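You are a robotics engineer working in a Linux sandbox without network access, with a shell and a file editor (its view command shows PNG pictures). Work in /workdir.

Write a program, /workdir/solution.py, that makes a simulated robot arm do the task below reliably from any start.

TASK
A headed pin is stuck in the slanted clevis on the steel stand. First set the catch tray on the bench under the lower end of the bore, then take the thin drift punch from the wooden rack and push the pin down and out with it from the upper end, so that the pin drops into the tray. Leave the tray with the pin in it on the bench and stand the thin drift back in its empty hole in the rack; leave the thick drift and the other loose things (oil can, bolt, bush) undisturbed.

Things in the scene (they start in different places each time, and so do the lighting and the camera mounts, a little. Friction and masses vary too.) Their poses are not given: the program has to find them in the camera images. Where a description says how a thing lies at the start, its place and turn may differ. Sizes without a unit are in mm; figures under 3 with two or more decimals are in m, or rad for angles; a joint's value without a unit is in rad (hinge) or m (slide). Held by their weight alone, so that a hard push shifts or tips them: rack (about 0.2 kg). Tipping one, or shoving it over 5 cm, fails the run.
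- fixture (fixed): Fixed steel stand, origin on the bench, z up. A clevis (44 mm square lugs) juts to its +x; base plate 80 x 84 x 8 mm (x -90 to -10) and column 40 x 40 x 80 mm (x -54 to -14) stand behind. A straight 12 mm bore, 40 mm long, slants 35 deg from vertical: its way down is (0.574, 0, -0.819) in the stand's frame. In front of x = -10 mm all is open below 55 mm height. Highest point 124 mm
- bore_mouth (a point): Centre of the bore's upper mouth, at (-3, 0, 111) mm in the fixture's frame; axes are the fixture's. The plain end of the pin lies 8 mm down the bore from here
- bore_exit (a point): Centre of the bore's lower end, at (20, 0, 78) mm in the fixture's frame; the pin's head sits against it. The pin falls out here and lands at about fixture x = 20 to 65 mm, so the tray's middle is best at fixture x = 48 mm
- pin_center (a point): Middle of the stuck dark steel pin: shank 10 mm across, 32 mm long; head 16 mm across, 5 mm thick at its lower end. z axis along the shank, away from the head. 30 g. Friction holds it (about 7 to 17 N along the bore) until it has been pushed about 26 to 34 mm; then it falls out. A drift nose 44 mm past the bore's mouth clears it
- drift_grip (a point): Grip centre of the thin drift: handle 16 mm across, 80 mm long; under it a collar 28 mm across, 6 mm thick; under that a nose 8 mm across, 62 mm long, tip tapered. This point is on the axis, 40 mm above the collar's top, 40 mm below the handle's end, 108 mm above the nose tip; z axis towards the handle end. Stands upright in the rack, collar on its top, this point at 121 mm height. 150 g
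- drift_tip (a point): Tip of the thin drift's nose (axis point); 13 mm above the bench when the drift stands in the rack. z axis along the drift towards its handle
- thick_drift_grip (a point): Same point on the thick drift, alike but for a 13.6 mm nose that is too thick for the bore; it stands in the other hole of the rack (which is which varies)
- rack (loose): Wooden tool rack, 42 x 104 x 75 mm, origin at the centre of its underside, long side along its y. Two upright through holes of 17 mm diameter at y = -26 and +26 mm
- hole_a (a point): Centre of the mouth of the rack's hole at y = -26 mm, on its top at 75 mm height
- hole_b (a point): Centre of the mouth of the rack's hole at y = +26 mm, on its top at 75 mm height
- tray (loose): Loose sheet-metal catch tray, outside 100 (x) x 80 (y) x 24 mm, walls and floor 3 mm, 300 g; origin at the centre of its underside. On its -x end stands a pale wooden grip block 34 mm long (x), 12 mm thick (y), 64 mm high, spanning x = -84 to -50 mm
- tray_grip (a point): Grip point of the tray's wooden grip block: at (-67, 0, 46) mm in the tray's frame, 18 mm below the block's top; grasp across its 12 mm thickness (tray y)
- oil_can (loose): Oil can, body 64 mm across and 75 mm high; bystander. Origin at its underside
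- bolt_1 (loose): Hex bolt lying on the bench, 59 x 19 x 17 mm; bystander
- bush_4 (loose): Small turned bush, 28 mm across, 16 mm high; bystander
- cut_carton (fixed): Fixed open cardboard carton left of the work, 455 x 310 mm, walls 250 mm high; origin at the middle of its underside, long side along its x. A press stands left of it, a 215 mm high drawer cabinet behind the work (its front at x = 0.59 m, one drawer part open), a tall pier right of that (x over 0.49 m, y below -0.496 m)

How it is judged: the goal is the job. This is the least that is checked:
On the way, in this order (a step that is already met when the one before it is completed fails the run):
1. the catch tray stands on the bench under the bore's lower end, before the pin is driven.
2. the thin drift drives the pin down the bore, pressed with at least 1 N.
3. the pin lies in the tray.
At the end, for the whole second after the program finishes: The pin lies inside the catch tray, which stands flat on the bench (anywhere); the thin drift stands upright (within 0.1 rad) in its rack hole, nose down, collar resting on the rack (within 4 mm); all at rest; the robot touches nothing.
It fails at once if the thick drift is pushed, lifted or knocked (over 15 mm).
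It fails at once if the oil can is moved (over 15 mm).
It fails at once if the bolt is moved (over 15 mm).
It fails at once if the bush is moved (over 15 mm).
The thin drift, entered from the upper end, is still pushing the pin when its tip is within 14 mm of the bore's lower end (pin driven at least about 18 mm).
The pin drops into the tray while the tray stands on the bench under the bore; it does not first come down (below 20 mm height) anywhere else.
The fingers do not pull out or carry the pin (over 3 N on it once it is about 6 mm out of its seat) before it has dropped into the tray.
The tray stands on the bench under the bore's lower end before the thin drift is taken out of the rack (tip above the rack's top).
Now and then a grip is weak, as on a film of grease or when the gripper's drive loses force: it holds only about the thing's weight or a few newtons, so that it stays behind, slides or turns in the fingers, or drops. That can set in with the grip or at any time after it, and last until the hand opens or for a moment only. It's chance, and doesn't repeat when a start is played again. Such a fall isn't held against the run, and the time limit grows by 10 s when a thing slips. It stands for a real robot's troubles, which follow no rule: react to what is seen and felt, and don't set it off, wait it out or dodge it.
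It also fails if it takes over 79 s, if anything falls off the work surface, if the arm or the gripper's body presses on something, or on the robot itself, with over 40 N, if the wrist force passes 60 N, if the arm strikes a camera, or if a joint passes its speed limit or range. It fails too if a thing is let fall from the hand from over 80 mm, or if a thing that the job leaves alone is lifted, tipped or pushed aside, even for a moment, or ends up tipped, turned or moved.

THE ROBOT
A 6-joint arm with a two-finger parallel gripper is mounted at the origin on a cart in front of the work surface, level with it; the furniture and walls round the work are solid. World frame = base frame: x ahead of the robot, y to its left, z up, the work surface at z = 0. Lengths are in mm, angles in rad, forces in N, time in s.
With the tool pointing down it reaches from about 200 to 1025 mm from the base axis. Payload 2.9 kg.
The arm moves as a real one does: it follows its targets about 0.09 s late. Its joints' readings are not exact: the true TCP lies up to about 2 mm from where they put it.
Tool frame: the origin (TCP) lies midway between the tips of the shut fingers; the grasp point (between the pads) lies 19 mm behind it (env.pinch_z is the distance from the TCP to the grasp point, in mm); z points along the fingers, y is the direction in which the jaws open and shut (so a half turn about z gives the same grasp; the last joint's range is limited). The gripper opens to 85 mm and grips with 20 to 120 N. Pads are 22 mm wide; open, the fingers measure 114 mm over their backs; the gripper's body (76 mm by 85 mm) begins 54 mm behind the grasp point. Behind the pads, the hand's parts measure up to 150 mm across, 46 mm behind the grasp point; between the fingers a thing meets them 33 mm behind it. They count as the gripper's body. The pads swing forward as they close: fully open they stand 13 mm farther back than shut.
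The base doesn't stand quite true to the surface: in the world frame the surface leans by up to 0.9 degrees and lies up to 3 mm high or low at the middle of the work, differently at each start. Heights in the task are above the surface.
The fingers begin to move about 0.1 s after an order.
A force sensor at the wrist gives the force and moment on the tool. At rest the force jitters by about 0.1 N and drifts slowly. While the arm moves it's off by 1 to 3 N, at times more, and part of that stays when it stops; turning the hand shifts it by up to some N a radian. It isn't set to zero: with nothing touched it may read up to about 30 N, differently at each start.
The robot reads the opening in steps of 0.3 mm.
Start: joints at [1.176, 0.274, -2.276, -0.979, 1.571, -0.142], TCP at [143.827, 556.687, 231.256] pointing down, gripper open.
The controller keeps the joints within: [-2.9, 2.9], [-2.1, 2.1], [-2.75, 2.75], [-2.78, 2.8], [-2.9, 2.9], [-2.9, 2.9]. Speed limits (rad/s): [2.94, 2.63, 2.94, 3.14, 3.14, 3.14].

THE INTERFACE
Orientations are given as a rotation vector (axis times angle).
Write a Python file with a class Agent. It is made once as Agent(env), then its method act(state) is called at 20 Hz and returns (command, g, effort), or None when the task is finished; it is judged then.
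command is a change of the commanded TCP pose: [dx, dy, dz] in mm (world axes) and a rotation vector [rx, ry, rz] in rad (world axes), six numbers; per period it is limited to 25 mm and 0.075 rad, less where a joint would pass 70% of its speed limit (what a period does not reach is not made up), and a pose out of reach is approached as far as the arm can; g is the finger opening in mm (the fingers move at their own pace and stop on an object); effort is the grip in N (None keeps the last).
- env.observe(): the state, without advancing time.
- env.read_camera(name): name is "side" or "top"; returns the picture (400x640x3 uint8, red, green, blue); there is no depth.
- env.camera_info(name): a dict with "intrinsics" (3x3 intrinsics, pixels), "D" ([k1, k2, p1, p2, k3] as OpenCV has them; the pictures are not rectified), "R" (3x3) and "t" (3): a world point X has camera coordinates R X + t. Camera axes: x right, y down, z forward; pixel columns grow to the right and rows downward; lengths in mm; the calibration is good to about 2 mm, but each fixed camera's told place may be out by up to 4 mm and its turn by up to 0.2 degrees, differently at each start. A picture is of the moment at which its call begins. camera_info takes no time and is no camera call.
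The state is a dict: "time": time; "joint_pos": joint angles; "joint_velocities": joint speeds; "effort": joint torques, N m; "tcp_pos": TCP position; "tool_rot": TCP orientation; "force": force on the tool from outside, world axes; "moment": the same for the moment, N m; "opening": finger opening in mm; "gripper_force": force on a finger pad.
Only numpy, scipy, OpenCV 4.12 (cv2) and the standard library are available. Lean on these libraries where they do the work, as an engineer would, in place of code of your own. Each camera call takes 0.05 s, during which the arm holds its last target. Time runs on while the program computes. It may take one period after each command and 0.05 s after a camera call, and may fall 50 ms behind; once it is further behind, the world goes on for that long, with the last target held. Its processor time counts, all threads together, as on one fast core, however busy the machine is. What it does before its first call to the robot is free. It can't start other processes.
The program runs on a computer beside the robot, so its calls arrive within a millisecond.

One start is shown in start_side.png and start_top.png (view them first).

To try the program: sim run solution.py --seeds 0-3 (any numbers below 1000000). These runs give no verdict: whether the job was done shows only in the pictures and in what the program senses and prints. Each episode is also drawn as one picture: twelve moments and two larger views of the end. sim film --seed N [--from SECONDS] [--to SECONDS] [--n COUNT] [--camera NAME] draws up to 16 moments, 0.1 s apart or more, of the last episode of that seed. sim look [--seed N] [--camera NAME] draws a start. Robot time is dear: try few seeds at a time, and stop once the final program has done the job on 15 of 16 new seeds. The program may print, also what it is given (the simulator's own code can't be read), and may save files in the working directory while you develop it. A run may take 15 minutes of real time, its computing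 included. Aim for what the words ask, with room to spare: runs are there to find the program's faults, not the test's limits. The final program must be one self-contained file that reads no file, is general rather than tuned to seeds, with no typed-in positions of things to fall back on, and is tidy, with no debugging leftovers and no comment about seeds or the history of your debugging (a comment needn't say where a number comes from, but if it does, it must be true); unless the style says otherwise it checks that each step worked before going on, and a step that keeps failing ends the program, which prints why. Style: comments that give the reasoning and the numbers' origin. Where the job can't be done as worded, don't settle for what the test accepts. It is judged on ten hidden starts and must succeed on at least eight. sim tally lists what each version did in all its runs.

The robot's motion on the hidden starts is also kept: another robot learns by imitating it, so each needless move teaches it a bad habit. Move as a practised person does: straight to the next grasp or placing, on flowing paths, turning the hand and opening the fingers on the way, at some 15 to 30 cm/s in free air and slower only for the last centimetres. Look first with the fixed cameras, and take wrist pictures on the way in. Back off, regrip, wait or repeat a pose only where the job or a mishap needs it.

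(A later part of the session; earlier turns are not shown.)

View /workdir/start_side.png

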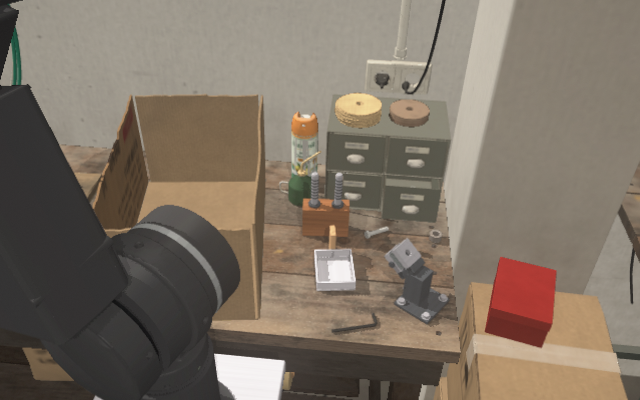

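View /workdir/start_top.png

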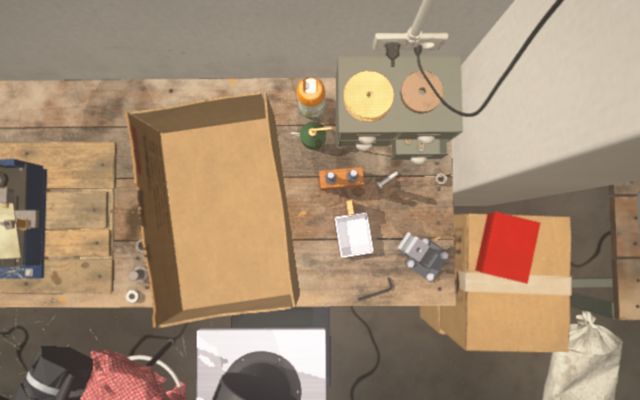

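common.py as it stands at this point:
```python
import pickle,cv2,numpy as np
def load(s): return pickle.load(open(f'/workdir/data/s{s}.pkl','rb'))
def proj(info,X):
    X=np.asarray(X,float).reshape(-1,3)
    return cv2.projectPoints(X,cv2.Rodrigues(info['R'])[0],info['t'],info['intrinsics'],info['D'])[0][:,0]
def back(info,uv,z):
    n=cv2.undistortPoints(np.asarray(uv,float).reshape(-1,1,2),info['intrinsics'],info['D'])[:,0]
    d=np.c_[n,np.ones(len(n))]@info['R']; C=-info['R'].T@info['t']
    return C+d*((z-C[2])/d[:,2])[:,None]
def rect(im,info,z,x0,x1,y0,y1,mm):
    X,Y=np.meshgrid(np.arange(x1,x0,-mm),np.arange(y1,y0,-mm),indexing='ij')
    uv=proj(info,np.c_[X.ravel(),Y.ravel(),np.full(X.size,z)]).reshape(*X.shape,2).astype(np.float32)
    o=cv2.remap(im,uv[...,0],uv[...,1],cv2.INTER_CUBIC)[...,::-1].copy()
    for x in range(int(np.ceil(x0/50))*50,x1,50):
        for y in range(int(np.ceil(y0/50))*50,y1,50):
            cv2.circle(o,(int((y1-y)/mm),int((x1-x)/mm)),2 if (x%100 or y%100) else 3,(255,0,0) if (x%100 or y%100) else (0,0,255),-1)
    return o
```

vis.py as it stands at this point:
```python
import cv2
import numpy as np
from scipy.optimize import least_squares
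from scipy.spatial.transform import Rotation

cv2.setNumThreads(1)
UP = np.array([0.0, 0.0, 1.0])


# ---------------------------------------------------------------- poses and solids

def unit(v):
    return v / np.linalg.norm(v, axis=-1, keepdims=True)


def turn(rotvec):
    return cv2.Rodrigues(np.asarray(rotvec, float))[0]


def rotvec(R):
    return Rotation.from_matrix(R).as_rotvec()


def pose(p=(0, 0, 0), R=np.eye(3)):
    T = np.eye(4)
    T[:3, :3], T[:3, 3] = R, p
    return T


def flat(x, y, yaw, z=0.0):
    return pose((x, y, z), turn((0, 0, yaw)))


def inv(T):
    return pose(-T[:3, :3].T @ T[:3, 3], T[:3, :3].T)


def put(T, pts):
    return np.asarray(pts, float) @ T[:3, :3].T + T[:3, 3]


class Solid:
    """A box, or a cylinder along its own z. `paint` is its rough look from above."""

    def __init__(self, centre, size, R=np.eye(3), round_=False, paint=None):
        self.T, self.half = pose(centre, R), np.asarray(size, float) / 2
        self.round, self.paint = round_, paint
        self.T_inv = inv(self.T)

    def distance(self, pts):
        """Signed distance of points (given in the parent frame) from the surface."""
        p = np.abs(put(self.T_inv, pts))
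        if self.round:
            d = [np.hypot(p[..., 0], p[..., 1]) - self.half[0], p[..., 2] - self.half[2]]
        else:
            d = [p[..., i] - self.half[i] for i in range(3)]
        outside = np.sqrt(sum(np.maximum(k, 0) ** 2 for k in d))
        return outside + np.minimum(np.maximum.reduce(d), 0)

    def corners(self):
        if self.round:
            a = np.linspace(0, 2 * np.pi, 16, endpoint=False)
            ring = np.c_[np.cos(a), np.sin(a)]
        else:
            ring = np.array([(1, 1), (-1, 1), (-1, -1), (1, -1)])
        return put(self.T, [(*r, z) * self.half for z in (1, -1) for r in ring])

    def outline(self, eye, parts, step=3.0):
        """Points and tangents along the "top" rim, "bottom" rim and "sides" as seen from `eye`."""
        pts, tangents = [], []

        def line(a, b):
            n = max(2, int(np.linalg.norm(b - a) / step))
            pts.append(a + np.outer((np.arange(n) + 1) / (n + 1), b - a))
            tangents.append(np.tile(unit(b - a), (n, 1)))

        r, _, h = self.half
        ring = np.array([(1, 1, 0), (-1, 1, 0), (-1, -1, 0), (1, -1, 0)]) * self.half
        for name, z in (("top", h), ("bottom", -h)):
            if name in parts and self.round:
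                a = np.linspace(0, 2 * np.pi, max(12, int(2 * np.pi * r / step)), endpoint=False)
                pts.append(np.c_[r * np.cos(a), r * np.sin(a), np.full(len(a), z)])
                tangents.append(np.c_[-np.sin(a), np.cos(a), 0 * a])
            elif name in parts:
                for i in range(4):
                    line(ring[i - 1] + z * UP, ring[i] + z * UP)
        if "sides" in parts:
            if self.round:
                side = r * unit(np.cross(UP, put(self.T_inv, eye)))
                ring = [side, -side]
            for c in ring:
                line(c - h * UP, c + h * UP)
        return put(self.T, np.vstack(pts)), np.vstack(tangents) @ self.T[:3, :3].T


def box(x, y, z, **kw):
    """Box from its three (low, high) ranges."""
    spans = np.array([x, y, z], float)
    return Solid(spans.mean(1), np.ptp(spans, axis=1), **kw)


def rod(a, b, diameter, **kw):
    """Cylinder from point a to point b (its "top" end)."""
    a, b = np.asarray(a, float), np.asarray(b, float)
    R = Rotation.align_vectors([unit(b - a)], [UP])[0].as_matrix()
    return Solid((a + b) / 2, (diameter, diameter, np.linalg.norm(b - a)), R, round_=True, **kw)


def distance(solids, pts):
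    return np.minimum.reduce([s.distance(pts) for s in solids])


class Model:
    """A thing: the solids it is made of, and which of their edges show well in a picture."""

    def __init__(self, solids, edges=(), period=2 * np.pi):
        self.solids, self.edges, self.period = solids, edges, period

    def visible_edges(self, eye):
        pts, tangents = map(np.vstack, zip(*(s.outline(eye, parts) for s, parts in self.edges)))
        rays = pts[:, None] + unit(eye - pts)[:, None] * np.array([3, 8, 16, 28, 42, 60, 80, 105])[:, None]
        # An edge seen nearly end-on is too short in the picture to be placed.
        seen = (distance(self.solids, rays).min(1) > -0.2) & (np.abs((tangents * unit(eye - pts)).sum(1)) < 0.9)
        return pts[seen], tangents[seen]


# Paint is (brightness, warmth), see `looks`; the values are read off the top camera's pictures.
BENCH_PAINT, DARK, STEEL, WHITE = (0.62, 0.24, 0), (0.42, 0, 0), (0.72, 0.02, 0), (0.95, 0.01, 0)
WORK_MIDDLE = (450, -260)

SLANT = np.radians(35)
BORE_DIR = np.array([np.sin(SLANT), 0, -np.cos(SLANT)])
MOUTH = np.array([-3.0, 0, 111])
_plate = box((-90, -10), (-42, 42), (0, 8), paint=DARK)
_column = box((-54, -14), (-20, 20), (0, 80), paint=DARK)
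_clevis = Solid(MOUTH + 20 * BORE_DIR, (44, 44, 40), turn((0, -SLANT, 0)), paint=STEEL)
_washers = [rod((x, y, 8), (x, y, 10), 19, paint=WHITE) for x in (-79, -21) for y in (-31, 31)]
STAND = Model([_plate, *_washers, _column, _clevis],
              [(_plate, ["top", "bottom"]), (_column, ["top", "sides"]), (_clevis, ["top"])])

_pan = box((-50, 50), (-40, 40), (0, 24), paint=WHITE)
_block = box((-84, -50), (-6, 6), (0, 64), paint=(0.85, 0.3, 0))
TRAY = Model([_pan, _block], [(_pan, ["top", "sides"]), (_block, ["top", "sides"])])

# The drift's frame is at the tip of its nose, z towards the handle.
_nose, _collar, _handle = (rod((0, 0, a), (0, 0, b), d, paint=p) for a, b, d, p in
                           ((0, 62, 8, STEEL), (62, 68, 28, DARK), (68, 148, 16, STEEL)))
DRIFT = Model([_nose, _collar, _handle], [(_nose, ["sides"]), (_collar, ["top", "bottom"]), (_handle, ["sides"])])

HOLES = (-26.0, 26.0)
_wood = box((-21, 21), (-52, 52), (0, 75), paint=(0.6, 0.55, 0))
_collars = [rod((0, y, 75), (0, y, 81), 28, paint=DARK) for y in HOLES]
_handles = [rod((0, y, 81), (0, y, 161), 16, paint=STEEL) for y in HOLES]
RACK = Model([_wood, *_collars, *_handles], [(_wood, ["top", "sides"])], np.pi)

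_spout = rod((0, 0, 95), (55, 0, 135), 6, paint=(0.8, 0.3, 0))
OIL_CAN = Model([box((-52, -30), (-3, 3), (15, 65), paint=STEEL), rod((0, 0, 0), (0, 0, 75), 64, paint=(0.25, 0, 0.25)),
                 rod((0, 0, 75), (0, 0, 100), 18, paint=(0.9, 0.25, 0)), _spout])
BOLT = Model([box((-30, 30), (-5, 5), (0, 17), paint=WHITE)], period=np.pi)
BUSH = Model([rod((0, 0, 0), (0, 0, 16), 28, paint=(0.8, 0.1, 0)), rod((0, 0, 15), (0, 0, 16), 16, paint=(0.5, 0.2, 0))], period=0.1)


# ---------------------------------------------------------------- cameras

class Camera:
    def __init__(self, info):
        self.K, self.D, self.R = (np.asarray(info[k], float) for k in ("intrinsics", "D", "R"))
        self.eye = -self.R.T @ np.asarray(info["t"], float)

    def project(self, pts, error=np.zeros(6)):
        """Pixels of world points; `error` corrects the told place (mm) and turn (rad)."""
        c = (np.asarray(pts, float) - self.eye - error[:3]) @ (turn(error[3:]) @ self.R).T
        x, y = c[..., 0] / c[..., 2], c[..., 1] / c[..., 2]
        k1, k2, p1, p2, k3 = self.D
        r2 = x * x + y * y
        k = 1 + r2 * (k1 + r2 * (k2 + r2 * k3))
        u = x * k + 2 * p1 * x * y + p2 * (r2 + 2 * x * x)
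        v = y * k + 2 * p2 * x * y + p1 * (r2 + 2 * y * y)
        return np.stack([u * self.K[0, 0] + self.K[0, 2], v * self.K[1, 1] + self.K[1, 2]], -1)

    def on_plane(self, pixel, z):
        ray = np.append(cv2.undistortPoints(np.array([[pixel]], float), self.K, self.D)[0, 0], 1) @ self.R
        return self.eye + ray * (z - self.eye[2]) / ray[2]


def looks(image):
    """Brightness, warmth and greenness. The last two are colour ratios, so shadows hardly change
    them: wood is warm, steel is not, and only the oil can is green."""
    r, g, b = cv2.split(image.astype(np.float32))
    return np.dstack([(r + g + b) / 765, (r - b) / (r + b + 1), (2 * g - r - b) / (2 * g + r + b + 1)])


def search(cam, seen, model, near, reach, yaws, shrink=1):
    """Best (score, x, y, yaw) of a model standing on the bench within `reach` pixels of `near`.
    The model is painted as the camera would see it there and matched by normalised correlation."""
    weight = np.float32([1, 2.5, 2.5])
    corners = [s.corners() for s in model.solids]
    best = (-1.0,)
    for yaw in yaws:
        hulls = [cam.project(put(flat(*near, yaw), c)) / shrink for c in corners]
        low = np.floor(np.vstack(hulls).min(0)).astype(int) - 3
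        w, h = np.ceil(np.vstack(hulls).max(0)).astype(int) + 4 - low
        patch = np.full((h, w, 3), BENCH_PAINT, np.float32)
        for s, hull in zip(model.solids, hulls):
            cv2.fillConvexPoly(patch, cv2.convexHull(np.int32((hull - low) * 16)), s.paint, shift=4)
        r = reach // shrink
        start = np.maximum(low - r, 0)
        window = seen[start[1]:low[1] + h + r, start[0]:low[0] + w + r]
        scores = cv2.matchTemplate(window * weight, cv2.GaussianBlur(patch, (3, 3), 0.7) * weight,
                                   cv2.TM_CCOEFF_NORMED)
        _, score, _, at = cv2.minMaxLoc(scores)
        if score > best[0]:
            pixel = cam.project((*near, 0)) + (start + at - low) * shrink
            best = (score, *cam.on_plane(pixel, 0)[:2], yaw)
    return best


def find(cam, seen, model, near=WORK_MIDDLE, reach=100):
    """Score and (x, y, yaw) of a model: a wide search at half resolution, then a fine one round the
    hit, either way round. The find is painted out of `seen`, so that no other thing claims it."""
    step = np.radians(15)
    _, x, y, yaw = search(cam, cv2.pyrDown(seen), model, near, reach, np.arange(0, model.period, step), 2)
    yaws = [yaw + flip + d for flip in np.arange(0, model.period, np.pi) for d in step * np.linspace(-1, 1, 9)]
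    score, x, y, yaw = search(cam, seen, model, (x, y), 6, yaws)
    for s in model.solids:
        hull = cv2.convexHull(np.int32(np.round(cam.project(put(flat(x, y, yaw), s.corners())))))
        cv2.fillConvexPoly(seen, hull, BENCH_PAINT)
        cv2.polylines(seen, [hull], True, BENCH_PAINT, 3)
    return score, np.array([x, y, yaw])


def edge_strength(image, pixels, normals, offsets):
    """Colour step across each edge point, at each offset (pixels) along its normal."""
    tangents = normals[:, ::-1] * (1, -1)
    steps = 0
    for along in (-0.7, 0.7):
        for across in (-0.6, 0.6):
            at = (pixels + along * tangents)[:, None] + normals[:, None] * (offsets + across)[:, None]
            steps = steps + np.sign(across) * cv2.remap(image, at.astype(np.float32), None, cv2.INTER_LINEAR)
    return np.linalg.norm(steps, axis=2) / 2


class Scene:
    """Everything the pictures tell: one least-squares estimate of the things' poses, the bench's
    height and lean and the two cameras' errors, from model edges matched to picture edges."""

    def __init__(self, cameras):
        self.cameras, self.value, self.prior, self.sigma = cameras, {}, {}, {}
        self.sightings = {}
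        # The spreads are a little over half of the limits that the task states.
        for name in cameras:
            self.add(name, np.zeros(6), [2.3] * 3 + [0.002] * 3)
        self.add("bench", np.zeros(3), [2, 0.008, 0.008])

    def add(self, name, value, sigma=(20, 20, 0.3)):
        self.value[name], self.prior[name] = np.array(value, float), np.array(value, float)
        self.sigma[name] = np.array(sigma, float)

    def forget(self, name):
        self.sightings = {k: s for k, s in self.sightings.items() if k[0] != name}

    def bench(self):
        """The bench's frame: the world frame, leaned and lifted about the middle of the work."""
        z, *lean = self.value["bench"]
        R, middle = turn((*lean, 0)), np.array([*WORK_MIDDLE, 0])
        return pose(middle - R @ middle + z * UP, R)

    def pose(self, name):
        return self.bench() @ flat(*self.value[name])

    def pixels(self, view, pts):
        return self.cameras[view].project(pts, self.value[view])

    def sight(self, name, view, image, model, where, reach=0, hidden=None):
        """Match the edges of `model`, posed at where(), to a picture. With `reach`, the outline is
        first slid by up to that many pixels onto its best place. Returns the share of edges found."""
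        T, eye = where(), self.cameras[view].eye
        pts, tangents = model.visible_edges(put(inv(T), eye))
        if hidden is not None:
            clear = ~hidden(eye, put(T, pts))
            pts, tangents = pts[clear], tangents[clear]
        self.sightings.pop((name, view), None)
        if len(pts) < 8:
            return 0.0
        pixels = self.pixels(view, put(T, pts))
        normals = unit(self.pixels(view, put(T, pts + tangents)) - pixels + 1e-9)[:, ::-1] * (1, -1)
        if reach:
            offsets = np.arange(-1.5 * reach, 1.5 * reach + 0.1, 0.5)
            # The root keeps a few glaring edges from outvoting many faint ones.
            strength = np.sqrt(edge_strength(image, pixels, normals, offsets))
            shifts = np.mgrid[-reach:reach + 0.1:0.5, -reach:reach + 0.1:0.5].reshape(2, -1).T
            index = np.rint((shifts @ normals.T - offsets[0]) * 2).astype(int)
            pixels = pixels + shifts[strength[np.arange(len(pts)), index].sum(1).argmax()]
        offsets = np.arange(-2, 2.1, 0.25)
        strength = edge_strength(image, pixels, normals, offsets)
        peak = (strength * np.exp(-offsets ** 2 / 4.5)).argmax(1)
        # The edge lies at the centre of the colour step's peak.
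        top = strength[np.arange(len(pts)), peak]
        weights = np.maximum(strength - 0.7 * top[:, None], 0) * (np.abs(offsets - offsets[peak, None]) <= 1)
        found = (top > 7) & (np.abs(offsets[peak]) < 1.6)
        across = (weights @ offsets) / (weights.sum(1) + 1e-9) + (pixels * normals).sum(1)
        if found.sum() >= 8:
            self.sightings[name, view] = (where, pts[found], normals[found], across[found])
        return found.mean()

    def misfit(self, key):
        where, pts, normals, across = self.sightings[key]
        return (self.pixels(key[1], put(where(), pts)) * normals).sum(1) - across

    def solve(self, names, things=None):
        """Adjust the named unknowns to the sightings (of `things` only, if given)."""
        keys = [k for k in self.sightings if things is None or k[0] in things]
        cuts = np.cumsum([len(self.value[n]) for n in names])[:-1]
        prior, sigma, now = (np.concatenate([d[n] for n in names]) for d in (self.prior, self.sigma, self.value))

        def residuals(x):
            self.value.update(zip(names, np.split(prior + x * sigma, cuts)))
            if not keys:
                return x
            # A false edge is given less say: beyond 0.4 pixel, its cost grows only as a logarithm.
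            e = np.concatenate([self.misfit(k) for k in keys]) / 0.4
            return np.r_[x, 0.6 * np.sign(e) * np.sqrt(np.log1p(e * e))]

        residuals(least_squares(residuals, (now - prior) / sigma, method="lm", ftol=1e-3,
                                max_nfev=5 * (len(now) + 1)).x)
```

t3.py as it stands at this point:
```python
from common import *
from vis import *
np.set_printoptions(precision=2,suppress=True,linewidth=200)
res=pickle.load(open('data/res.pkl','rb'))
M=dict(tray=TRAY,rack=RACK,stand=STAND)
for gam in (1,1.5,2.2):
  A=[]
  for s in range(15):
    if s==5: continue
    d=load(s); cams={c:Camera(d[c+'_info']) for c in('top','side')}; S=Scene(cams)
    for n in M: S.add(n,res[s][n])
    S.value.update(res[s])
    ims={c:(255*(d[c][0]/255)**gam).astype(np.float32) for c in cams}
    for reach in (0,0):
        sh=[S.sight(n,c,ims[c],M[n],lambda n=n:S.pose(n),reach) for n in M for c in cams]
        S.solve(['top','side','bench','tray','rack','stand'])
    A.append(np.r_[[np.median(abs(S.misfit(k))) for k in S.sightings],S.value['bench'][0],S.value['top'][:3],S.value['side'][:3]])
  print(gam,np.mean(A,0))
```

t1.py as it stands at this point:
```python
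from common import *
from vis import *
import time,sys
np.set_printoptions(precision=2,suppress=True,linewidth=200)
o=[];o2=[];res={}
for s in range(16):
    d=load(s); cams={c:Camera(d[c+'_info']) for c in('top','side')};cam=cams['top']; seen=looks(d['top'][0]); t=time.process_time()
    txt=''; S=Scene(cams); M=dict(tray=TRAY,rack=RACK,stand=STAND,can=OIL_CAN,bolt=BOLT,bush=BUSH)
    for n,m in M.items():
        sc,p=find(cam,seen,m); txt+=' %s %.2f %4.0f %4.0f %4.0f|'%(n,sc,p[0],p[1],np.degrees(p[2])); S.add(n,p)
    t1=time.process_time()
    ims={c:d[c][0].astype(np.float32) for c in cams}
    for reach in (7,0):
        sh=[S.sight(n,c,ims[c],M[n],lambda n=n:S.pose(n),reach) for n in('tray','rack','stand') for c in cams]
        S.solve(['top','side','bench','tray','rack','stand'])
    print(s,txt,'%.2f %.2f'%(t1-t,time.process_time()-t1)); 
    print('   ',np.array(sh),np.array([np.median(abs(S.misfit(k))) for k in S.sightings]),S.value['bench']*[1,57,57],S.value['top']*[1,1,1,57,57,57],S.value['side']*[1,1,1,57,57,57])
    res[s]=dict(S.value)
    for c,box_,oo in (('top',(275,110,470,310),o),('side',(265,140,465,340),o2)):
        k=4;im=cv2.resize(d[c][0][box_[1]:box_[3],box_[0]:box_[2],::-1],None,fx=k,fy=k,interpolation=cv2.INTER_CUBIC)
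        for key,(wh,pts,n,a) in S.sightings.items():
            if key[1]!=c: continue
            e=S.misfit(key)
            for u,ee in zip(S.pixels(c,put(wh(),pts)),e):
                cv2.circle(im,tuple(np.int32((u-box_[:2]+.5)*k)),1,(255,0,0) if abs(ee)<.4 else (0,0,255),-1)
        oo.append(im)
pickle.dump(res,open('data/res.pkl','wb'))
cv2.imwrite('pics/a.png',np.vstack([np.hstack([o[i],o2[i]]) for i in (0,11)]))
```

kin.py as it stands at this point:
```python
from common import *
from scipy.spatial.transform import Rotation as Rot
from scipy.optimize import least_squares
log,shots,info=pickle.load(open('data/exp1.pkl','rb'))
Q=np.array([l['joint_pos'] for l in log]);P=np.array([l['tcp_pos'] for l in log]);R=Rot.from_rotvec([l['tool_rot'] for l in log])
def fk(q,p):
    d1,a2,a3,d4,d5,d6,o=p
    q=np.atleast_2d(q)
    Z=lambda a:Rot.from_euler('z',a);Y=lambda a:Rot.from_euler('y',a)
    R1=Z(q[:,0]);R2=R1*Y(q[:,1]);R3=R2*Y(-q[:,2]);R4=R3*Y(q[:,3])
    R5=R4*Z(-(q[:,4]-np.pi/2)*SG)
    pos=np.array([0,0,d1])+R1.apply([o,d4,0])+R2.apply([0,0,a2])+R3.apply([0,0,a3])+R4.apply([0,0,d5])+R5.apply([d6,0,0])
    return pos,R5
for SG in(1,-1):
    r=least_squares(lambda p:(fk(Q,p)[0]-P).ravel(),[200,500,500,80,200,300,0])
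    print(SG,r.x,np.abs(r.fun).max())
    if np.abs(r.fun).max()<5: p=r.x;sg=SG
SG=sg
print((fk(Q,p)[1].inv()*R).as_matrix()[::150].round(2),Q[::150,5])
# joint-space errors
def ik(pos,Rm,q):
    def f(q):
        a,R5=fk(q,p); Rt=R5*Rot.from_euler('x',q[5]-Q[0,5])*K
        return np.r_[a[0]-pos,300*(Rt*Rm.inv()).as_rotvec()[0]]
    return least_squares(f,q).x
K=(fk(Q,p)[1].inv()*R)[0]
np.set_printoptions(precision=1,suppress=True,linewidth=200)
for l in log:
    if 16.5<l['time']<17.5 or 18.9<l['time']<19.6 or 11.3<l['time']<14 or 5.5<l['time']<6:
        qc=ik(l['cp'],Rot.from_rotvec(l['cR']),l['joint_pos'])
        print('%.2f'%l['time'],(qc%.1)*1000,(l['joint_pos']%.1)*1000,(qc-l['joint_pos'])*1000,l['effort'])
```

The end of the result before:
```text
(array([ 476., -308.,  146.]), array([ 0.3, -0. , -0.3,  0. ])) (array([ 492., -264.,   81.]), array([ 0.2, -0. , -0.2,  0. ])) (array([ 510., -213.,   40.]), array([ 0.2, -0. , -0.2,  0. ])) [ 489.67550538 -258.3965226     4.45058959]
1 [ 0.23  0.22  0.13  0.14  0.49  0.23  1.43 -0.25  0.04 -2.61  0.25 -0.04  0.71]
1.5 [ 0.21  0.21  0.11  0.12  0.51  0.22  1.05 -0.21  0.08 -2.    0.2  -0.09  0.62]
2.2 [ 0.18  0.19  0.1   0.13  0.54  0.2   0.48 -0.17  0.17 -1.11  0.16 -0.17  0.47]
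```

```bash
cd /workdir; python3 - <<'E'
s=open('/workdir/vis.py').read()
s=s.replace('''def edge_strength(''','''def light(image):
    """The picture in linear light, where blur leaves an edge in its place."""
    return (255 * (np.arange(256, dtype=np.float32) / 255) ** 2.2)[image]


def edge_strength(''')
s=s.replace('(top > 7)','(top > 3)')
s=s.replace('(_clevis, ["top"])])','(_clevis, ["top", "bottom"]),\n               *((w, ["top"]) for w in _washers)])')
open('/workdir/vis.py','w').write(s)
E
cat > t3.py <<'E'
from common import *
from vis import *
import vis
np.set_printoptions(precision=2,suppress=True,linewidth=200)
res=pickle.load(open('data/res.pkl','rb'))
M=dict(tray=TRAY,rack=RACK,stand=STAND)
acc={'top':[],'side':[]};W=[]
for s in range(15):
    if s==5: continue
    d=load(s); cams={c:Camera(d[c+'_info']) for c in('top','side')}; S=Scene(cams)
    for n in M: S.add(n,res[s][n])
    S.value.update(res[s])
    ims={c:light(d[c][0]) for c in cams}
    for reach in (0,0):
        sh=[S.sight(n,c,ims[c],M[n],lambda n=n:S.pose(n),reach) for n in M for c in cams]
        S.solve(['top','side','bench','tray','rack','stand'])
    X,Y=np.meshgrid(np.arange(-100,50,.2),np.arange(50,-50,-.2))
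    for c in cams:
        o=[]
        for T in (pose((0,0,9)),pose(MOUTH,turn((0,-SLANT,0)))):
            uv=S.pixels(c,put(S.pose('stand')@T,np.dstack([X,Y,0*X]))).astype(np.float32)
            o.append(cv2.remap(d[c][0],uv,None,cv2.INTER_CUBIC)[...,::-1])
        acc[c].append(np.hstack(o))
    print(s,np.array([np.median(abs(S.misfit(k))) for k in S.sightings]))
im=np.vstack([np.mean(acc[c],0) for c in acc]).astype(np.uint8)
for oy in(0,500):
    P=lambda x,y,ox=0:(int((x+100)*5+ox),int((50-y)*5+oy))
    cv2.rectangle(im,P(-90,-42),P(-10,42),(0,0,255));cv2.rectangle(im,P(-22,-22,750),P(22,22,750),(0,0,255));cv2.circle(im,P(0,0,750),30,(0,0,255))
    for x in(-79,-21):
        for y in(-31,31): cv2.circle(im,P(x,y),47,(0,0,255))
cv2.imwrite('pics/a.png',im)
E
python3 t3.py
```

View /workdir/pics/a.png

```text
0 [0.18 0.18 0.06 0.09 0.52 0.21]
1 [0.09 0.17 0.09 0.13 0.47 0.27]
2 [0.21 0.22 0.11 0.11 0.51 0.27]
3 [0.14 0.2  0.1  0.12 0.35 0.2 ]
4 [0.15 0.14 0.18 0.1  0.4  0.2 ]
6 [0.13 0.18 0.09 0.2  0.55 0.23]
7 [0.23 0.23 0.1  0.21 0.51 0.25]
8 [0.21 0.17 0.16 0.14 0.4  0.17]
9 [0.17 0.21 0.1  0.16 0.46 0.31]
10 [0.17 0.17 0.06 0.1  0.42 0.21]
11 [0.18 0.17 0.07 0.12 0.44 0.26]
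12 [0.19 0.29 0.06 0.1  0.42 0.22]
13 [0.21 0.2  0.09 0.12 0.49 0.22]
14 [0.21 0.22 0.08 0.19 0.47 0.21]
```

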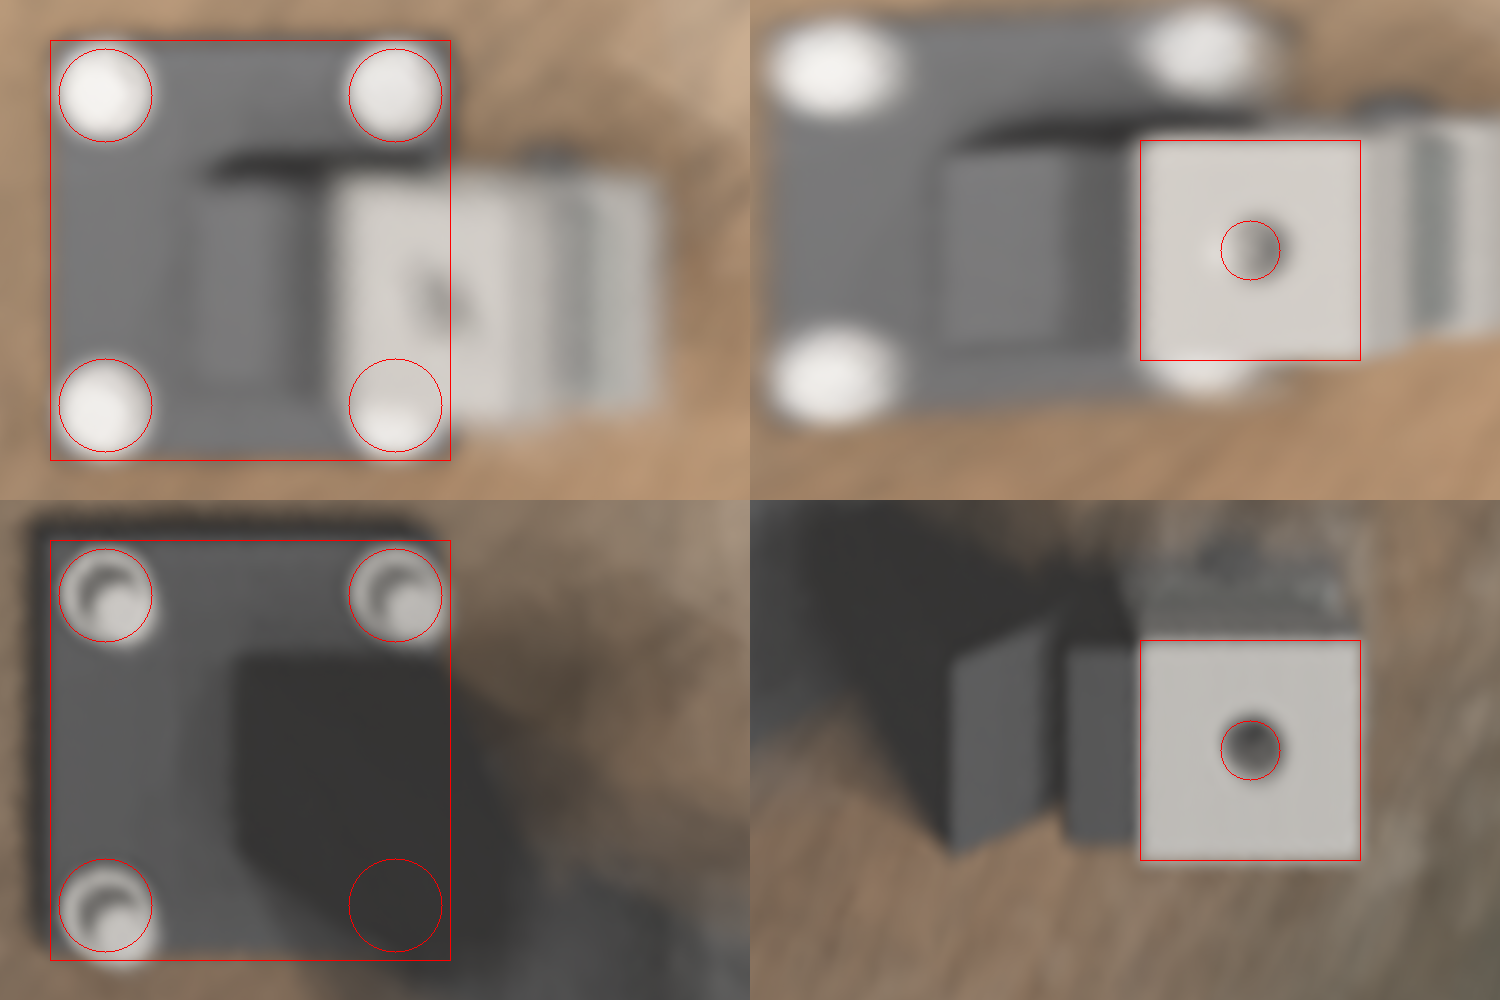

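```bash
cd /workdir; python3 - <<'E'
s=open('/workdir/vis.py').read()
s=s.replace('(x, y, 10), 19,','(x, y, 10), 18,')
a=s.index('_spout = ');b=s.index('BOLT = ')
s=s[:a]+'''_brass = (0.85, 0.33, 0)
OIL_CAN = Model([box((-52, -30), (-3, 3), (15, 50), paint=WHITE), rod((0, 0, 0), (0, 0, 62), 64, paint=(0.25, 0, 0.25)),
                 rod((0, 0, 62), (0, 0, 75), 44, paint=(0.3, 0, 0.25)), rod((0, 0, 75), (0, 0, 84), 20, paint=_brass),
                 rod((0, 0, 84), (2, 0, 110), 5, paint=_brass), rod((2, 0, 108), (52, 0, 147), 4, paint=_brass)])
CARTON = Model([box((-228, 228), (-147, 147), (0, 3), paint=(0.68, 0.33, 0)),
                *(box((x - 2, x + 2), (-147, 147), (0, 250), paint=(0.35, 0.33, 0)) for x in (-226, 226)),
                *(box((-228, 228), (y - 2, y + 2), (0, 250), paint=(0.4, 0.33, 0)) for y in (-145, 145))], period=np.pi)
'''+s[b:]
s=s.replace('''    _, x, y, yaw = search(cam, cv2.pyrDown(seen), model, near, reach, np.arange(0, model.period, step), 2)
    yaws = [yaw + flip + d for flip in np.arange(0, model.period, np.pi) for d in step * np.linspace(-1, 1, 9)]
''','''    yaws = np.arange(0, model.period, step)
    shrink = 2 if len(yaws) > 1 else 1
    _, x, y, yaw = search(cam, cv2.pyrDown(seen) if shrink > 1 else seen, model, near, reach, yaws, shrink)
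    yaws = [yaw + flip + d for flip in np.arange(0, model.period, np.pi) for d in step * np.linspace(-1, 1, 9)]
''')
s+='''

# ---------------------------------------------------------------- the arm

PINCH = 18.7
SHOULDER, UPPER_ARM, FOREARM, OFFSET, WRIST, HAND = 321.53, 458.04, 366.68, 81.52, 240.66, 226.9
_FLANGE = np.array([[0.0, 0, 1], [0, -1, 0], [1, 0, 0]])


def tool_pose(q):
    """Forward kinematics."""
    pitch = np.cumsum([q[1], -q[2], q[3]])
    lengths = np.array([UPPER_ARM, FOREARM, WRIST])
    base = turn((0, 0, q[0]))
    R = base @ turn((0, pitch[2], 0)) @ turn((0, 0, q[4] - np.pi / 2)) @ turn((q[5], 0, 0)) @ _FLANGE
    wrist = base @ (lengths @ np.sin(pitch), OFFSET, SHOULDER + lengths @ np.cos(pitch))
    return pose(wrist + HAND * R[:, 2], R)


def wrist_frames(T):
    """For tool poses (..., 4, 4): joint 5's centre, joint 1's angle, the direction of joints 2 to 4
    and that of the wrist link from joint 4 to joint 5."""
    centre = T[..., :3, 3] - HAND * T[..., :3, 2]
    x, y = centre[..., 0], centre[..., 1]
    q1 = np.arctan2(y, x) - np.arcsin(np.minimum(OFFSET / np.hypot(x, y), 1))
    axis = np.stack([-np.sin(q1), np.cos(q1), 0 * q1], -1)
    return centre, q1, axis, unit(np.cross(T[..., :3, 2], axis))


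def joints(T):
    """Inverse kinematics, in the elbow-up posture that the arm starts in."""
    centre, q1, axis, link = wrist_frames(T)
    out = np.cross(axis, UP)
    r, z = (centre - WRIST * link) @ out, centre[2] - WRIST * link[2] - SHOULDER
    bend = np.arccos(np.clip((r * r + z * z - UPPER_ARM ** 2 - FOREARM ** 2) / (2 * UPPER_ARM * FOREARM), -1, 1))
    q2 = np.arctan2(r, z) - np.arctan2(FOREARM * np.sin(bend), UPPER_ARM + FOREARM * np.cos(bend))
    pitch = np.arctan2(link @ out, link[2])
    q5 = np.arccos(-T[:3, 2] @ axis)
    q6 = np.arctan2(T[:3, 1] @ link, T[:3, 0] @ link)
    return np.array([q1, q2, -bend, pitch - q2 - bend, q5, q6])


def hand_balls(opening):
    """The hand as balls (x, y, z, radius) in the tool frame, for openings up to about 40 mm."""
    w = opening / 2
    balls = [(0, 0, -s, r) for s, r in ((125, 39), (145, 39), (170, 36), (200, 34), (230, 34), (258, 34))]
    balls += [(x, y, -s, 20) for x in (-18, 18) for y in (-22, 0, 22) for s in (92, 112)]
    # Pad, fingertip link, outer link and inner link: (y, distance behind the TCP) of both ends, half width.
    for a, b, half in (((w + 7, 7), (w + 7, 32), 11), ((w + 10, 39), (w + 26, 53), 14),
                       ((w + 30, 62), (60, 95), 14), ((w + 8, 48), (16, 80), 20)):
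        balls += [(i * (half - 7), j * y, -s, 7.5) for y, s in np.linspace(a, b, 4) for i in (-1, 1) for j in (-1, 1)]
    return np.array(balls, float)


def arm_balls(T, opening):
    """Centres (..., n, 3) and radii (n) of balls that cover the hand and the wrist at tool poses T."""
    hand = hand_balls(opening)
    centre, _, axis, link = (v[..., None, :] if v.ndim == T.ndim - 1 else v for v in wrist_frames(T))
    tube = centre - link * np.linspace(60, 180, 7)[:, None]
    joint4 = centre - WRIST * link
    housing = joint4 - axis * np.array([35, 60, 85, 105])[:, None]
    a = np.linspace(0, 2 * np.pi, 10, endpoint=False)[:, None]
    disc = joint4 + 27 * (link * np.cos(a) + np.cross(axis, link) * np.sin(a))
    fingers = np.einsum("...ij,nj->...ni", T[..., :3, :3], hand[:, :3]) + T[..., None, :3, 3]
    return (np.concatenate([fingers, tube, housing, disc], -2),
            np.r_[hand[:, 3], [41] * 7, [57] * 4, [20] * 10])
'''
open('/workdir/vis.py','w').write(s)
E
cat > t1.py <<'E'
from common import *
from vis import *
import time,sys
np.set_printoptions(precision=2,suppress=True,linewidth=200)
res={}
for s in range(16):
    d=load(s); cams={c:Camera(d[c+'_info']) for c in('top','side')};cam=cams['top']; seen=looks(d['top'][0]); t=time.process_time()
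    txt=''; S=Scene(cams); M=dict(tray=TRAY,rack=RACK,stand=STAND,can=OIL_CAN,bolt=BOLT,bush=BUSH)
    sc,p=find(cam,seen.copy(),CARTON,(450,100),30); print('carton',sc,p*[1,1,57.3]);S.add('carton',p)
    for n,m in M.items():
        sc,p=find(cam,seen,m); txt+=' %s %.2f %4.0f %4.0f %4.0f|'%(n,sc,p[0],p[1],np.degrees(p[2])); S.add(n,p)
    t1=time.process_time()
    ims={c:light(d[c][0]) for c in cams}
    sh=[]
    for f in(0,1):
        S.value['tray'][2]+=np.pi
        sh.append(sum(S.sight('tray',c,ims[c],TRAY,lambda:S.pose('tray'),7) for c in cams))
    if sh[0]>sh[1]: S.add('tray',S.value['tray']+[0,0,np.pi])
    else: S.add('tray',S.value['tray'])
    print(np.array(sh),np.degrees(S.value['tray'][2])%360)
    for reach in (7,0):
        sh=[S.sight(n,c,ims[c],M[n],lambda n=n:S.pose(n),reach) for n in('tray','rack','stand') for c in cams]
        S.solve(['top','side','bench','tray','rack','stand'])
    print(s,txt,'%.2f %.2f'%(t1-t,time.process_time()-t1)); 
    res[s]=dict(S.value)
pickle.dump(res,open('data/res.pkl','wb'))
log,shots,info=pickle.load(open('data/exp1.pkl','rb'))
for l in log[::60]:
    T=pose(l['tcp_pos'],turn(l['tool_rot'])); print(abs(tool_pose(l['joint_pos'])-T).max(),joints(T)-l['joint_pos'])
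E
python3 t1.py
```

```text
carton 0.7171964645385742 [445.1   82.49   7.5 ]
[1.82 1.97] 168.75
0  tray 0.94  405 -173  169| rack 0.86  539 -198  161| stand 0.91  393 -356   45| can 0.76  637 -125  274| bolt 0.90  435 -282   90| bush 0.72  510 -387   -4| 0.69 0.59
carton 0.696580708026886 [442.31  85.28   7.5 ]
[1.9  1.95] 202.4999999999999
1  tray 0.88  417 -175  202| rack 0.86  551 -161   -7| stand 0.89  347 -352   49| can 0.88  490 -261  251| bolt 0.80  507 -385   86| bush 0.66  390 -296    0| 0.67 0.66
carton 0.701111912727356 [446.95  82.31   7.5 ]
[1.9 2. ] 138.74999999999994
2  tray 0.92  427 -189  139| rack 0.84  540 -139   11| stand 0.90  446 -381   26| can 0.75  619 -131  300| bolt 0.79  559 -269   86| bush 0.69  527 -391   -4| 0.68 0.54
carton 0.7199971675872803 [442.18  77.36   7.5 ]
[1.92 1.99] 127.5
3  tray 0.93  391 -219  128| rack 0.85  506 -206   15| stand 0.89  339 -365   34| can 0.82  639 -132  285| bolt 0.83  503 -409   82| bush 0.69  558 -297    0| 0.67 0.52
carton 0.6300880312919617 [439.61  82.93   7.5 ]
[1.78 1.99] 150.00000000000006
4  tray 0.94  417 -202  150| rack 0.82  536 -139   -4| stand 0.89  432 -366   30| can 0.81  621 -127  300| bolt 0.80  551 -299   86| bush 0.66  510 -392   -4| 0.67 0.46
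carton 0.5618294477462769 [442.04  79.79   7.5 ]
[2.  1.9] 187.5
5  tray 0.94  355 -245  368| rack 0.81  538 -163    7| stand 0.87  377 -386   26| can 0.77  613 -124  285| bolt 0.78  540 -323  116| bush 0.76  493 -402  -11| 0.67 0.46
carton 0.6946389079093933 [442.88  79.47   7.5 ]
[1.93 1.97] 138.75
6  tray 0.89  432 -245  499| rack 0.84  526 -162    7| stand 0.88  411 -334   41| can 0.66  632  -99  244| bolt 0.80  529 -398  124| bush 0.78  464 -426   -4| 0.65 0.48
carton 0.6188238859176636 [442.34  82.83   7.5 ]
[1.85 1.94] 180.0
7  tray 0.94  390 -145  180| rack 0.81  564 -116    4| stand 0.90  357 -347   56| can 0.71  657  -68  255| bolt 0.86  502 -276   90| bush 0.77  492 -395    4| 0.67 0.53
carton 0.5206670165061951 [439.47  80.19   7.5 ]
[1.79 1.99] 172.5
8  tray 0.95  352 -209  172| rack 0.85  528 -167  172| stand 0.91  400 -338   45| can 0.72  626 -127  285| bolt 0.83  481 -430   71| bush 0.64  551 -276  -11| 0.59 0.48
carton 0.669775664806366 [447.67  82.28   7.5 ]
[1.8  1.95] 202.4999999999999
9  tray 0.94  399 -188  202| rack 0.81  553 -154   11| stand 0.90  371 -358   60| can 0.74  621  -97  300| bolt 0.53  631  -49    0| bush 0.74  514 -378    0| 0.60 0.56
carton 0.6861011981964111 [444.52  84.95   7.5 ]
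[1.85 1.98] 157.5
10  tray 0.94  366 -189  158| rack 0.85  506 -163   15| stand 0.89  367 -346   56| can 0.80  604 -120  300| bolt 0.79  515 -308   52| bush 0.68  517 -405   -4| 0.60 0.46
carton 0.7211713790893555 [435.4   82.38   7.5 ]
[1.87 2.  ] 180.0
11  tray 0.91  396 -228  180| rack 0.80  526 -151   19| stand 0.91  353 -314   34| can 0.82  600  -98  255| bolt 0.78  530 -292   90| bush 0.74  511 -371   -4| 0.59 0.48
carton 0.7363029718399048 [442.82  84.57   7.5 ]
[1.81 2.  ] 191.25
12  tray 0.94  368 -199  191| rack 0.84  535 -200  169| stand 0.85  324 -368   26| can 0.76  620 -119  124| bolt 0.79  513 -345   45| bush 0.65  538 -414    0| 0.58 0.42
carton 0.6989795565605164 [444.68  82.55   7.5 ]
[1.88 1.99] 213.75
13  tray 0.94  426 -203  214| rack 0.86  551 -190  172| stand 0.89  355 -312   30| can 0.76  621  -99  300| bolt 0.79  541 -312  124| bush 0.76  504 -430  -15| 0.60 0.42
carton 0.6795787811279297 [439.79  85.24   7.5 ]
[1.88 1.96] 146.25
14  tray 0.93  348 -196  146| rack 0.84  521 -188   -4| stand 0.89  381 -364   52| can 0.85  616  -98  300| bolt 0.83  507 -358  120| bush 0.79  497 -281  -11| 0.59 0.44
carton 0.6699711084365845 [439.98  82.5    7.5 ]
[1.93 1.86] 161.25
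15  tray 0.94  392 -198  341| rack 0.78  520 -180    7| stand 0.86  356 -349   38| can 0.73  638 -123  248| bolt 0.79  536 -325   67| bush 0.78  501 -410   -4| 0.62 0.58
3.126388037344441e-13 [ 0.    0.    0.    0.   -0.    0.28]
1.9029222642075183e-13 [ 0.   -0.    0.   -0.   -0.    0.56]
2.6014260190443395e-13 [ 0.   -0.    0.    0.    0.    1.13]
1.9895196601282805e-13 [ 0.  -0.   0.   0.   0.   2.9]
2.601210262812015e-13 [ 0. -0.  0. -0.  0.  1.]
2.4107105200954493e-13 [ 0.   0.  -0.  -0.  -0.   2.5]
2.8421709430404007e-13 [ 0.    0.   -0.   -0.   -0.    2.57]
2.3003821070233244e-13 [ 0.  -0.   0.  -0.  -0.   0.2]
```

```bash
cd /workdir; sed -i 's/q6 = np.arctan2(T\[:3, 1\] @ link, T\[:3, 0\] @ link)/q6 = np.arctan2(-T[:3, 1] @ link, T[:3, 0] @ link)/' vis.py
cat > t4.py <<'E'
from common import *
from vis import *
import itertools,time
np.set_printoptions(precision=1,suppress=True,linewidth=200)
res=pickle.load(open('data/res.pkl','rb'))
CAB=[box((590,780),(-460,-180),(0,215)),box((572,590),(-425,-220),(30,180)),box((535,590),(-455,-320),(0,100))]
def moved(sol,T):
    return [Solid(put(T,s.T[:3,3]),2*s.half,T[:3,:3]@s.T[:3,:3],s.round) for s in sol]
DOWN=turn((np.pi,0,0))
for s in range(16):
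    v=res[s]; F=lambda n:flat(*v[n])
    obs=dict(carton=moved([box((-228,228),(-155,155),(0,250))],F('carton')),cab=CAB,rack=moved(RACK.solids,F('rack')),can=moved(OIL_CAN.solids,F('can')),stand=moved(STAND.solids,F('stand')))
    def cl(Ts,w,obs):
        c,r=arm_balls(Ts,w); return np.array([(distance(o,c)-r).min(-1) for o in obs.values()]).T
    for gz in (50,57):
      P=list(itertools.product(np.arange(0,46,2.5),(-61,-67),(gz,)))
      Ts=np.array([F('tray')@pose((gx,0,gz),turn((0,-np.radians(th),0))@turn((0,0,np.pi))@DOWN)@pose((0,0,PINCH)) for th,gx,gz in P])
      C=cl(Ts,28,obs); i=C.min(1).argmax(); print(s,'A',P[i],C[i],end=' | ')
    P=list(itertools.product(np.arange(-40,41,5),(0,),(57,)))
    Ts=np.array([F('tray')@pose((-67,0,gz),turn((np.radians(th),0,0))@turn((0,0,np.pi/2))@DOWN)@pose((0,0,PINCH)) for th,gx,gz in P])
    C=cl(Ts,48,obs); i=C.min(1).argmax(); print('B',P[i][0],C[i])
    for k,y in enumerate(HOLES):
        o=dict(obs); o['rack']=moved([RACK.solids[0],RACK.solids[2-k],RACK.solids[4-k]],F('rack'))
        h=put(F('rack'),(0,y,0))
        for lim in (0,15,35):
            P=list(itertools.product(np.arange(-90,90,10),np.arange(-lim,lim+1,5)))
            Ts=np.array([flat(h[0],h[1],np.radians(a),143)@pose(R=turn((0,np.radians(th),0))@DOWN)@pose((0,0,PINCH)) for a,th in P])
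            C=cl(Ts,28,o); i=C.min(1).argmax(); print('      ',np.array(P[i]),C[i],end='')
        print()
E
python3 t4.py
```

```text
0 A (np.float64(15.0), -61, 50) [  5.4  41.8  -0.  101.5  91.6] | 0 A (np.float64(12.5), -61, 57) [  3.6  48.6   4.3 107.8  92.3] | B -40 [ 54.1  43.3  -7.6 106.3  52.3]
       [-20   0] [ 44.5   7.    8.2  72.3 175.3]       [10 -5] [ 26.7   8.8   8.5  76.7 181.6]       [10 -5] [ 26.7   8.8   8.5  76.7 181.6]
       [20  0] [ 49.9  15.8  14.3 102.5 137.8]       [ 30 -15] [ 20.9  18.4  19.9 104.2 139.1]       [ 30 -15] [ 20.9  18.4  19.9 104.2 139.1]
1 A (np.float64(20.0), -61, 50) [-14.8  42.1  -5.4  33.6 177.1] | 1 A (np.float64(20.0), -61, 57) [ -8.6  42.1  -3.1  35.1 177. ] | B -15 [  6.1  46.3  -1.   46.9 134.1]
       [0 0] [ 46.9   3.2   7.3  69.2 198.3]       [ 10 -10] [ 11.    7.7   9.6  72.1 198.1]       [ 10 -10] [ 11.    7.7   9.6  72.1 198.1]
       [-60   0] [ 36.1  17.6  17.6  97.8 229. ]       [-80 -10] [ 20.5  23.   29.1 100.2 236.2]       [-80 -10] [ 20.5  23.   29.1 100.2 236.2]
2 A (np.float64(22.5), -67, 50) [64.7 18.1 18.1 88.3 39.5] | 2 A (np.float64(12.5), -67, 57) [26.1 33.4 20.3 94.8 51.1] | B -40 [ 17.7  39.8  49.4 120.8  28.4]
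       [-30   0] [ 40.4  13.3  14.6  58.8 167.9]       [-40  -5] [ 23.2  16.9  14.1  56.5 169. ]       [-40  -5] [ 23.2  16.9  14.1  56.5 169. ]
       [-80   0] [  8.9  44.1  30.5  63.3 222.4]       [-80  15] [ 28.5  25.   23.4  64.5 207.9]       [-80  15] [ 28.5  25.   23.4  64.5 207.9]
3 A (np.float64(15.0), -67, 50) [ 40.7  54.4  15.9 160.1  37.3] | 3 A (np.float64(30.0), -67, 57) [114.   37.4  16.9 160.5  38.5] | B -30 [ 23.9  73.4  44.3 199.8  24.6]
       [-40   0] [ 48.8  23.9  17.7 103.4 159.8]       [-40   5] [ 72.   19.   20.5 100.9 159.6]       [-40   5] [ 72.   19.   20.5 100.9 159.6]
       [-70   0] [ 44.2  26.4  28.8 105.5 180.3]       [-70  -5] [ 28.   31.5  31.4 106.9 181.3]       [-70  -5] [ 28.   31.5  31.4 106.9 181.3]
4 A (np.float64(12.5), -67, 50) [22.  31.6 14.  97.  32.5] | 4 A (np.float64(10.0), -67, 57) [ 16.5  35.   16.4 101.7  36.5] | B -30 [ 21.1  27.9  47.8 124.1  21.7]
       [-40   0] [ 44.2  14.8  12.6  68.6 156.1]       [-80 -10] [ 18.4  16.6  19.8  67.9 160.8]       [-80 -10] [ 18.4  16.6  19.8  67.9 160.8]
       [-80   0] [ 13.3  39.7  25.2  58.7 211.3]       [-90  10] [ 24.5  27.5  24.3  58.5 207.1]       [-90  10] [ 24.5  27.5  24.3  58.5 207.1]
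5 A (np.float64(27.5), -61, 50) [ 26.5  47.1  30.3 117.6  67.8] | 5 A (np.float64(27.5), -61, 57) [ 32.8  50.   33.1 120.7  68.7] | B -25 [ 58.2  68.9  53.1 145.9  45.5]
       [-10   0] [ 45.4   8.5   7.9  63.6 187.6]       [-20  -5] [ 22.9  11.1   8.6  60.4 184. ]       [-20  -5] [ 22.9  11.1   8.6  60.4 184. ]
       [-70   0] [ 30.6  25.2  27.2  55.2 221.7]       [-70   0] [ 30.6  25.2  27.2  55.2 221.7]       [-70   0] [ 30.6  25.2  27.2  55.2 221.7]
6 A (np.float64(20.0), -67, 50) [ 86.4   3.7  38.7 123.2   1. ] | 6 A (np.float64(25.0), -67, 57) [112.2   2.   42.4 123.4   2.6] | B -15 [ 21.4   5.4  59.3 170.1   4. ]
       [-30   0] [ 44.6  15.1  13.7  54.2 124.2]       [-60  -5] [ 25.9  16.7  19.7  50.3 124.1]       [-60  -5] [ 25.9  16.7  19.7  50.3 124.1]
       [-80   0] [ 28.4  34.7  30.6  48.7 163.2]       [-80   0] [ 28.4  34.7  30.6  48.7 163.2]       [-80   0] [ 28.4  34.7  30.6  48.7 163.2]
7 A (np.float64(27.5), -61, 50) [  4.5  28.1   7.1  96.1 145.7] | 7 A (np.float64(25.0), -67, 57) [  6.8  34.5   8.9  99.3 148.8] | B -35 [ 34.7  56.8  30.2 137.2 102.3]
       [-50   0] [ 33.4  12.   17.3  46.7 221.9]       [-80 -10] [ 20.7  20.6  23.   44.1 229.3]       [-80 -10] [ 20.7  20.6  23.   44.1 229.3]
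       [-80   0] [-10.4  59.4  28.1  52.4 253.8]       [-80  15] [  9.2  37.6  20.6  46.  253.2]       [-80  20] [ 12.4  29.3  18.4  43.9 250. ]
8 A (np.float64(22.5), -61, 50) [ 26.6  65.2  24.9 139.8  23.4] | 8 A (np.float64(22.5), -61, 57) [ 33.   68.   25.9 142.1  26.7] | B -25 [ 30.1  78.6  33.4 155.7  18.5]
       [-90   0] [ 38.1  21.   27.6  67.8 176.7]       [-80  -5] [ 30.6  25.4  26.4  68.2 173.7]       [-80  -5] [ 30.6  25.4  26.4  68.2 173.7]
       [-50   0] [ 45.3  16.7  15.   76.  129.3]       [ 30 -10] [ 23.   19.5  17.3  96.2 142.5]       [ 50 -35] [ 27.5  18.6  19.2  86.4 115.5]
9 A (np.float64(22.5), -61, 50) [-12.9  50.1   0.2  94.3 146.6] | 9 A (np.float64(20.0), -61, 57) [ -6.9  56.3   7.3 100.7 145.2] | B -20 [ 20.9  57.2  11.4  88.  108.4]
       [-20   0] [ 45.1   0.2  11.4  69.5 188.9]       [-20  -5] [ 22.7   6.4   9.3  70.4 187.4]       [-20  -5] [ 22.7   6.4   9.3  70.4 187.4]
       [-80   0] [ 25.6  26.   29.8  57.5 225.9]       [-80   0] [ 25.6  26.   29.8  57.5 225.9]       [-80   0] [ 25.6  26.   29.8  57.5 225.9]
10 A (np.float64(17.5), -61, 50) [ 20.4  72.7  16.1 116.3  50.8] | 10 A (np.float64(15.0), -61, 57) [ 17.2  80.1  18.6 122.3  53.1] | B -35 [ 33.4  74.1  28.5 132.4  26.4]
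       [-60   0] [ 44.5  23.5  25.1  76.9 151.3]       [-50   5] [ 64.8  26.7  24.1  77.  150.8]       [-50   5] [ 64.8  26.7  24.1  77.  150.8]
       [-80   0] [ 30.3  51.9  28.5  78.9 186.7]       [-80   0] [ 30.3  51.9  28.5  78.9 186.7]       [-80   0] [ 30.3  51.9  28.5  78.9 186.7]
11 A (np.float64(17.5), -61, 50) [15.7 29.4 15.8 74.7 72.8] | 11 A (np.float64(17.5), -61, 57) [21.6 31.2 15.8 74.1 72.6] | B -30 [ 71.7  34.4  24.4 110.9  31.1]
       [-20   0] [ 44.5  12.1  14.   26.2 169.5]       [-30  -5] [ 22.5  14.7  13.8  24.1 166.5]       [-30  -5] [ 22.5  14.7  13.8  24.1 166.5]
       [-80   0] [ 22.2  39.3  26.9  35.1 186.2]       [-70  10] [ 31.5  29.5  26.1  34.1 180.1]       [-70  10] [ 31.5  29.5  26.1  34.1 180.1]
12 A (np.float64(25.0), -61, 50) [  9.4  46.1  12.2 110.9 136.4] | 12 A (np.float64(25.0), -61, 57) [ 15.3  48.6  13.2 113.  136.2] | B -20 [ 20.4  67.8  17.6 115.3 106.3]
       [10  0] [ 44.6  10.2   8.2  73.9 233.2]       [-40  -5] [ 23.1  13.2  11.6  66.  218.6]       [-40  -5] [ 23.1  13.2  11.6  66.  218.6]
       [20  0] [ 51.3  16.6  11.3 110.7 201.5]       [ 30 -15] [ 23.3  19.2  17.6 112.  191.8]       [ 30 -15] [ 23.3  19.2  17.6 112.  191.8]
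13 A (np.float64(17.5), -61, 50) [-18.3  35.3  -0.   84.  128.7] | 13 A (np.float64(17.5), -61, 57) [-12.1  35.3  -0.   87.7 128.7] | B -15 [13.  39.6 -3.5 69.9 84.3]
       [-10   0] [ 37.8   3.1   8.1  67.1 187.2]       [-30  -5] [ 22.5   9.2   9.4  62.4 180.6]       [-30  -5] [ 22.5   9.2   9.4  62.4 180.6]
       [0 0] [ 50.7   7.4   7.   95.7 158.8]       [ 10 -10] [ 16.6   9.   10.5 102.8 162.7]       [ 10 -10] [ 16.6   9.   10.5 102.8 162.7]
14 A (np.float64(20.0), -61, 50) [ 39.5  90.3  40.3 154.2  29.1] | 14 A (np.float64(17.5), -61, 57) [ 34.8  97.3  42.7 158.6  34.2] | B -30 [ 24.6  92.9  51.4 188.9  20.1]
       [-50   0] [ 49.2  12.4  15.5  95.9 140.3]       [ 40 -15] [ 32.4  20.3  18.2 124.  149.1]       [ 50 -25] [ 43.5  18.9  19.5 119.6 138.8]
       [-70   0] [ 44.2  19.4  21.1  75.3 183. ]       [-70  -5] [ 28.7  23.   23.9  75.9 183.7]       [-70  -5] [ 28.7  23.   23.9  75.9 183.7]
15 A (np.float64(12.5), -61, 50) [  8.3  58.7   2.6 112.   67.8] | 15 A (np.float64(10.0), -61, 57) [  3.9  64.2   5.7 114.7  68.8] | B -25 [ 13.7  52.9   9.  141.8  51.1]
       [-40   0] [ 46.7  21.2  16.1  64.  157. ]       [-40   5] [ 69.1  16.2  18.6  62.  156.9]       [-40   5] [ 69.1  16.2  18.6  62.  156.9]
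       [-80   0] [ 44.2  26.8  30.1  63.5 187.4]       [-80  -5] [ 31.7  33.1  32.7  64.9 187.1]       [-80  -5] [ 31.7  33.1  32.7  64.9 187.1]
```

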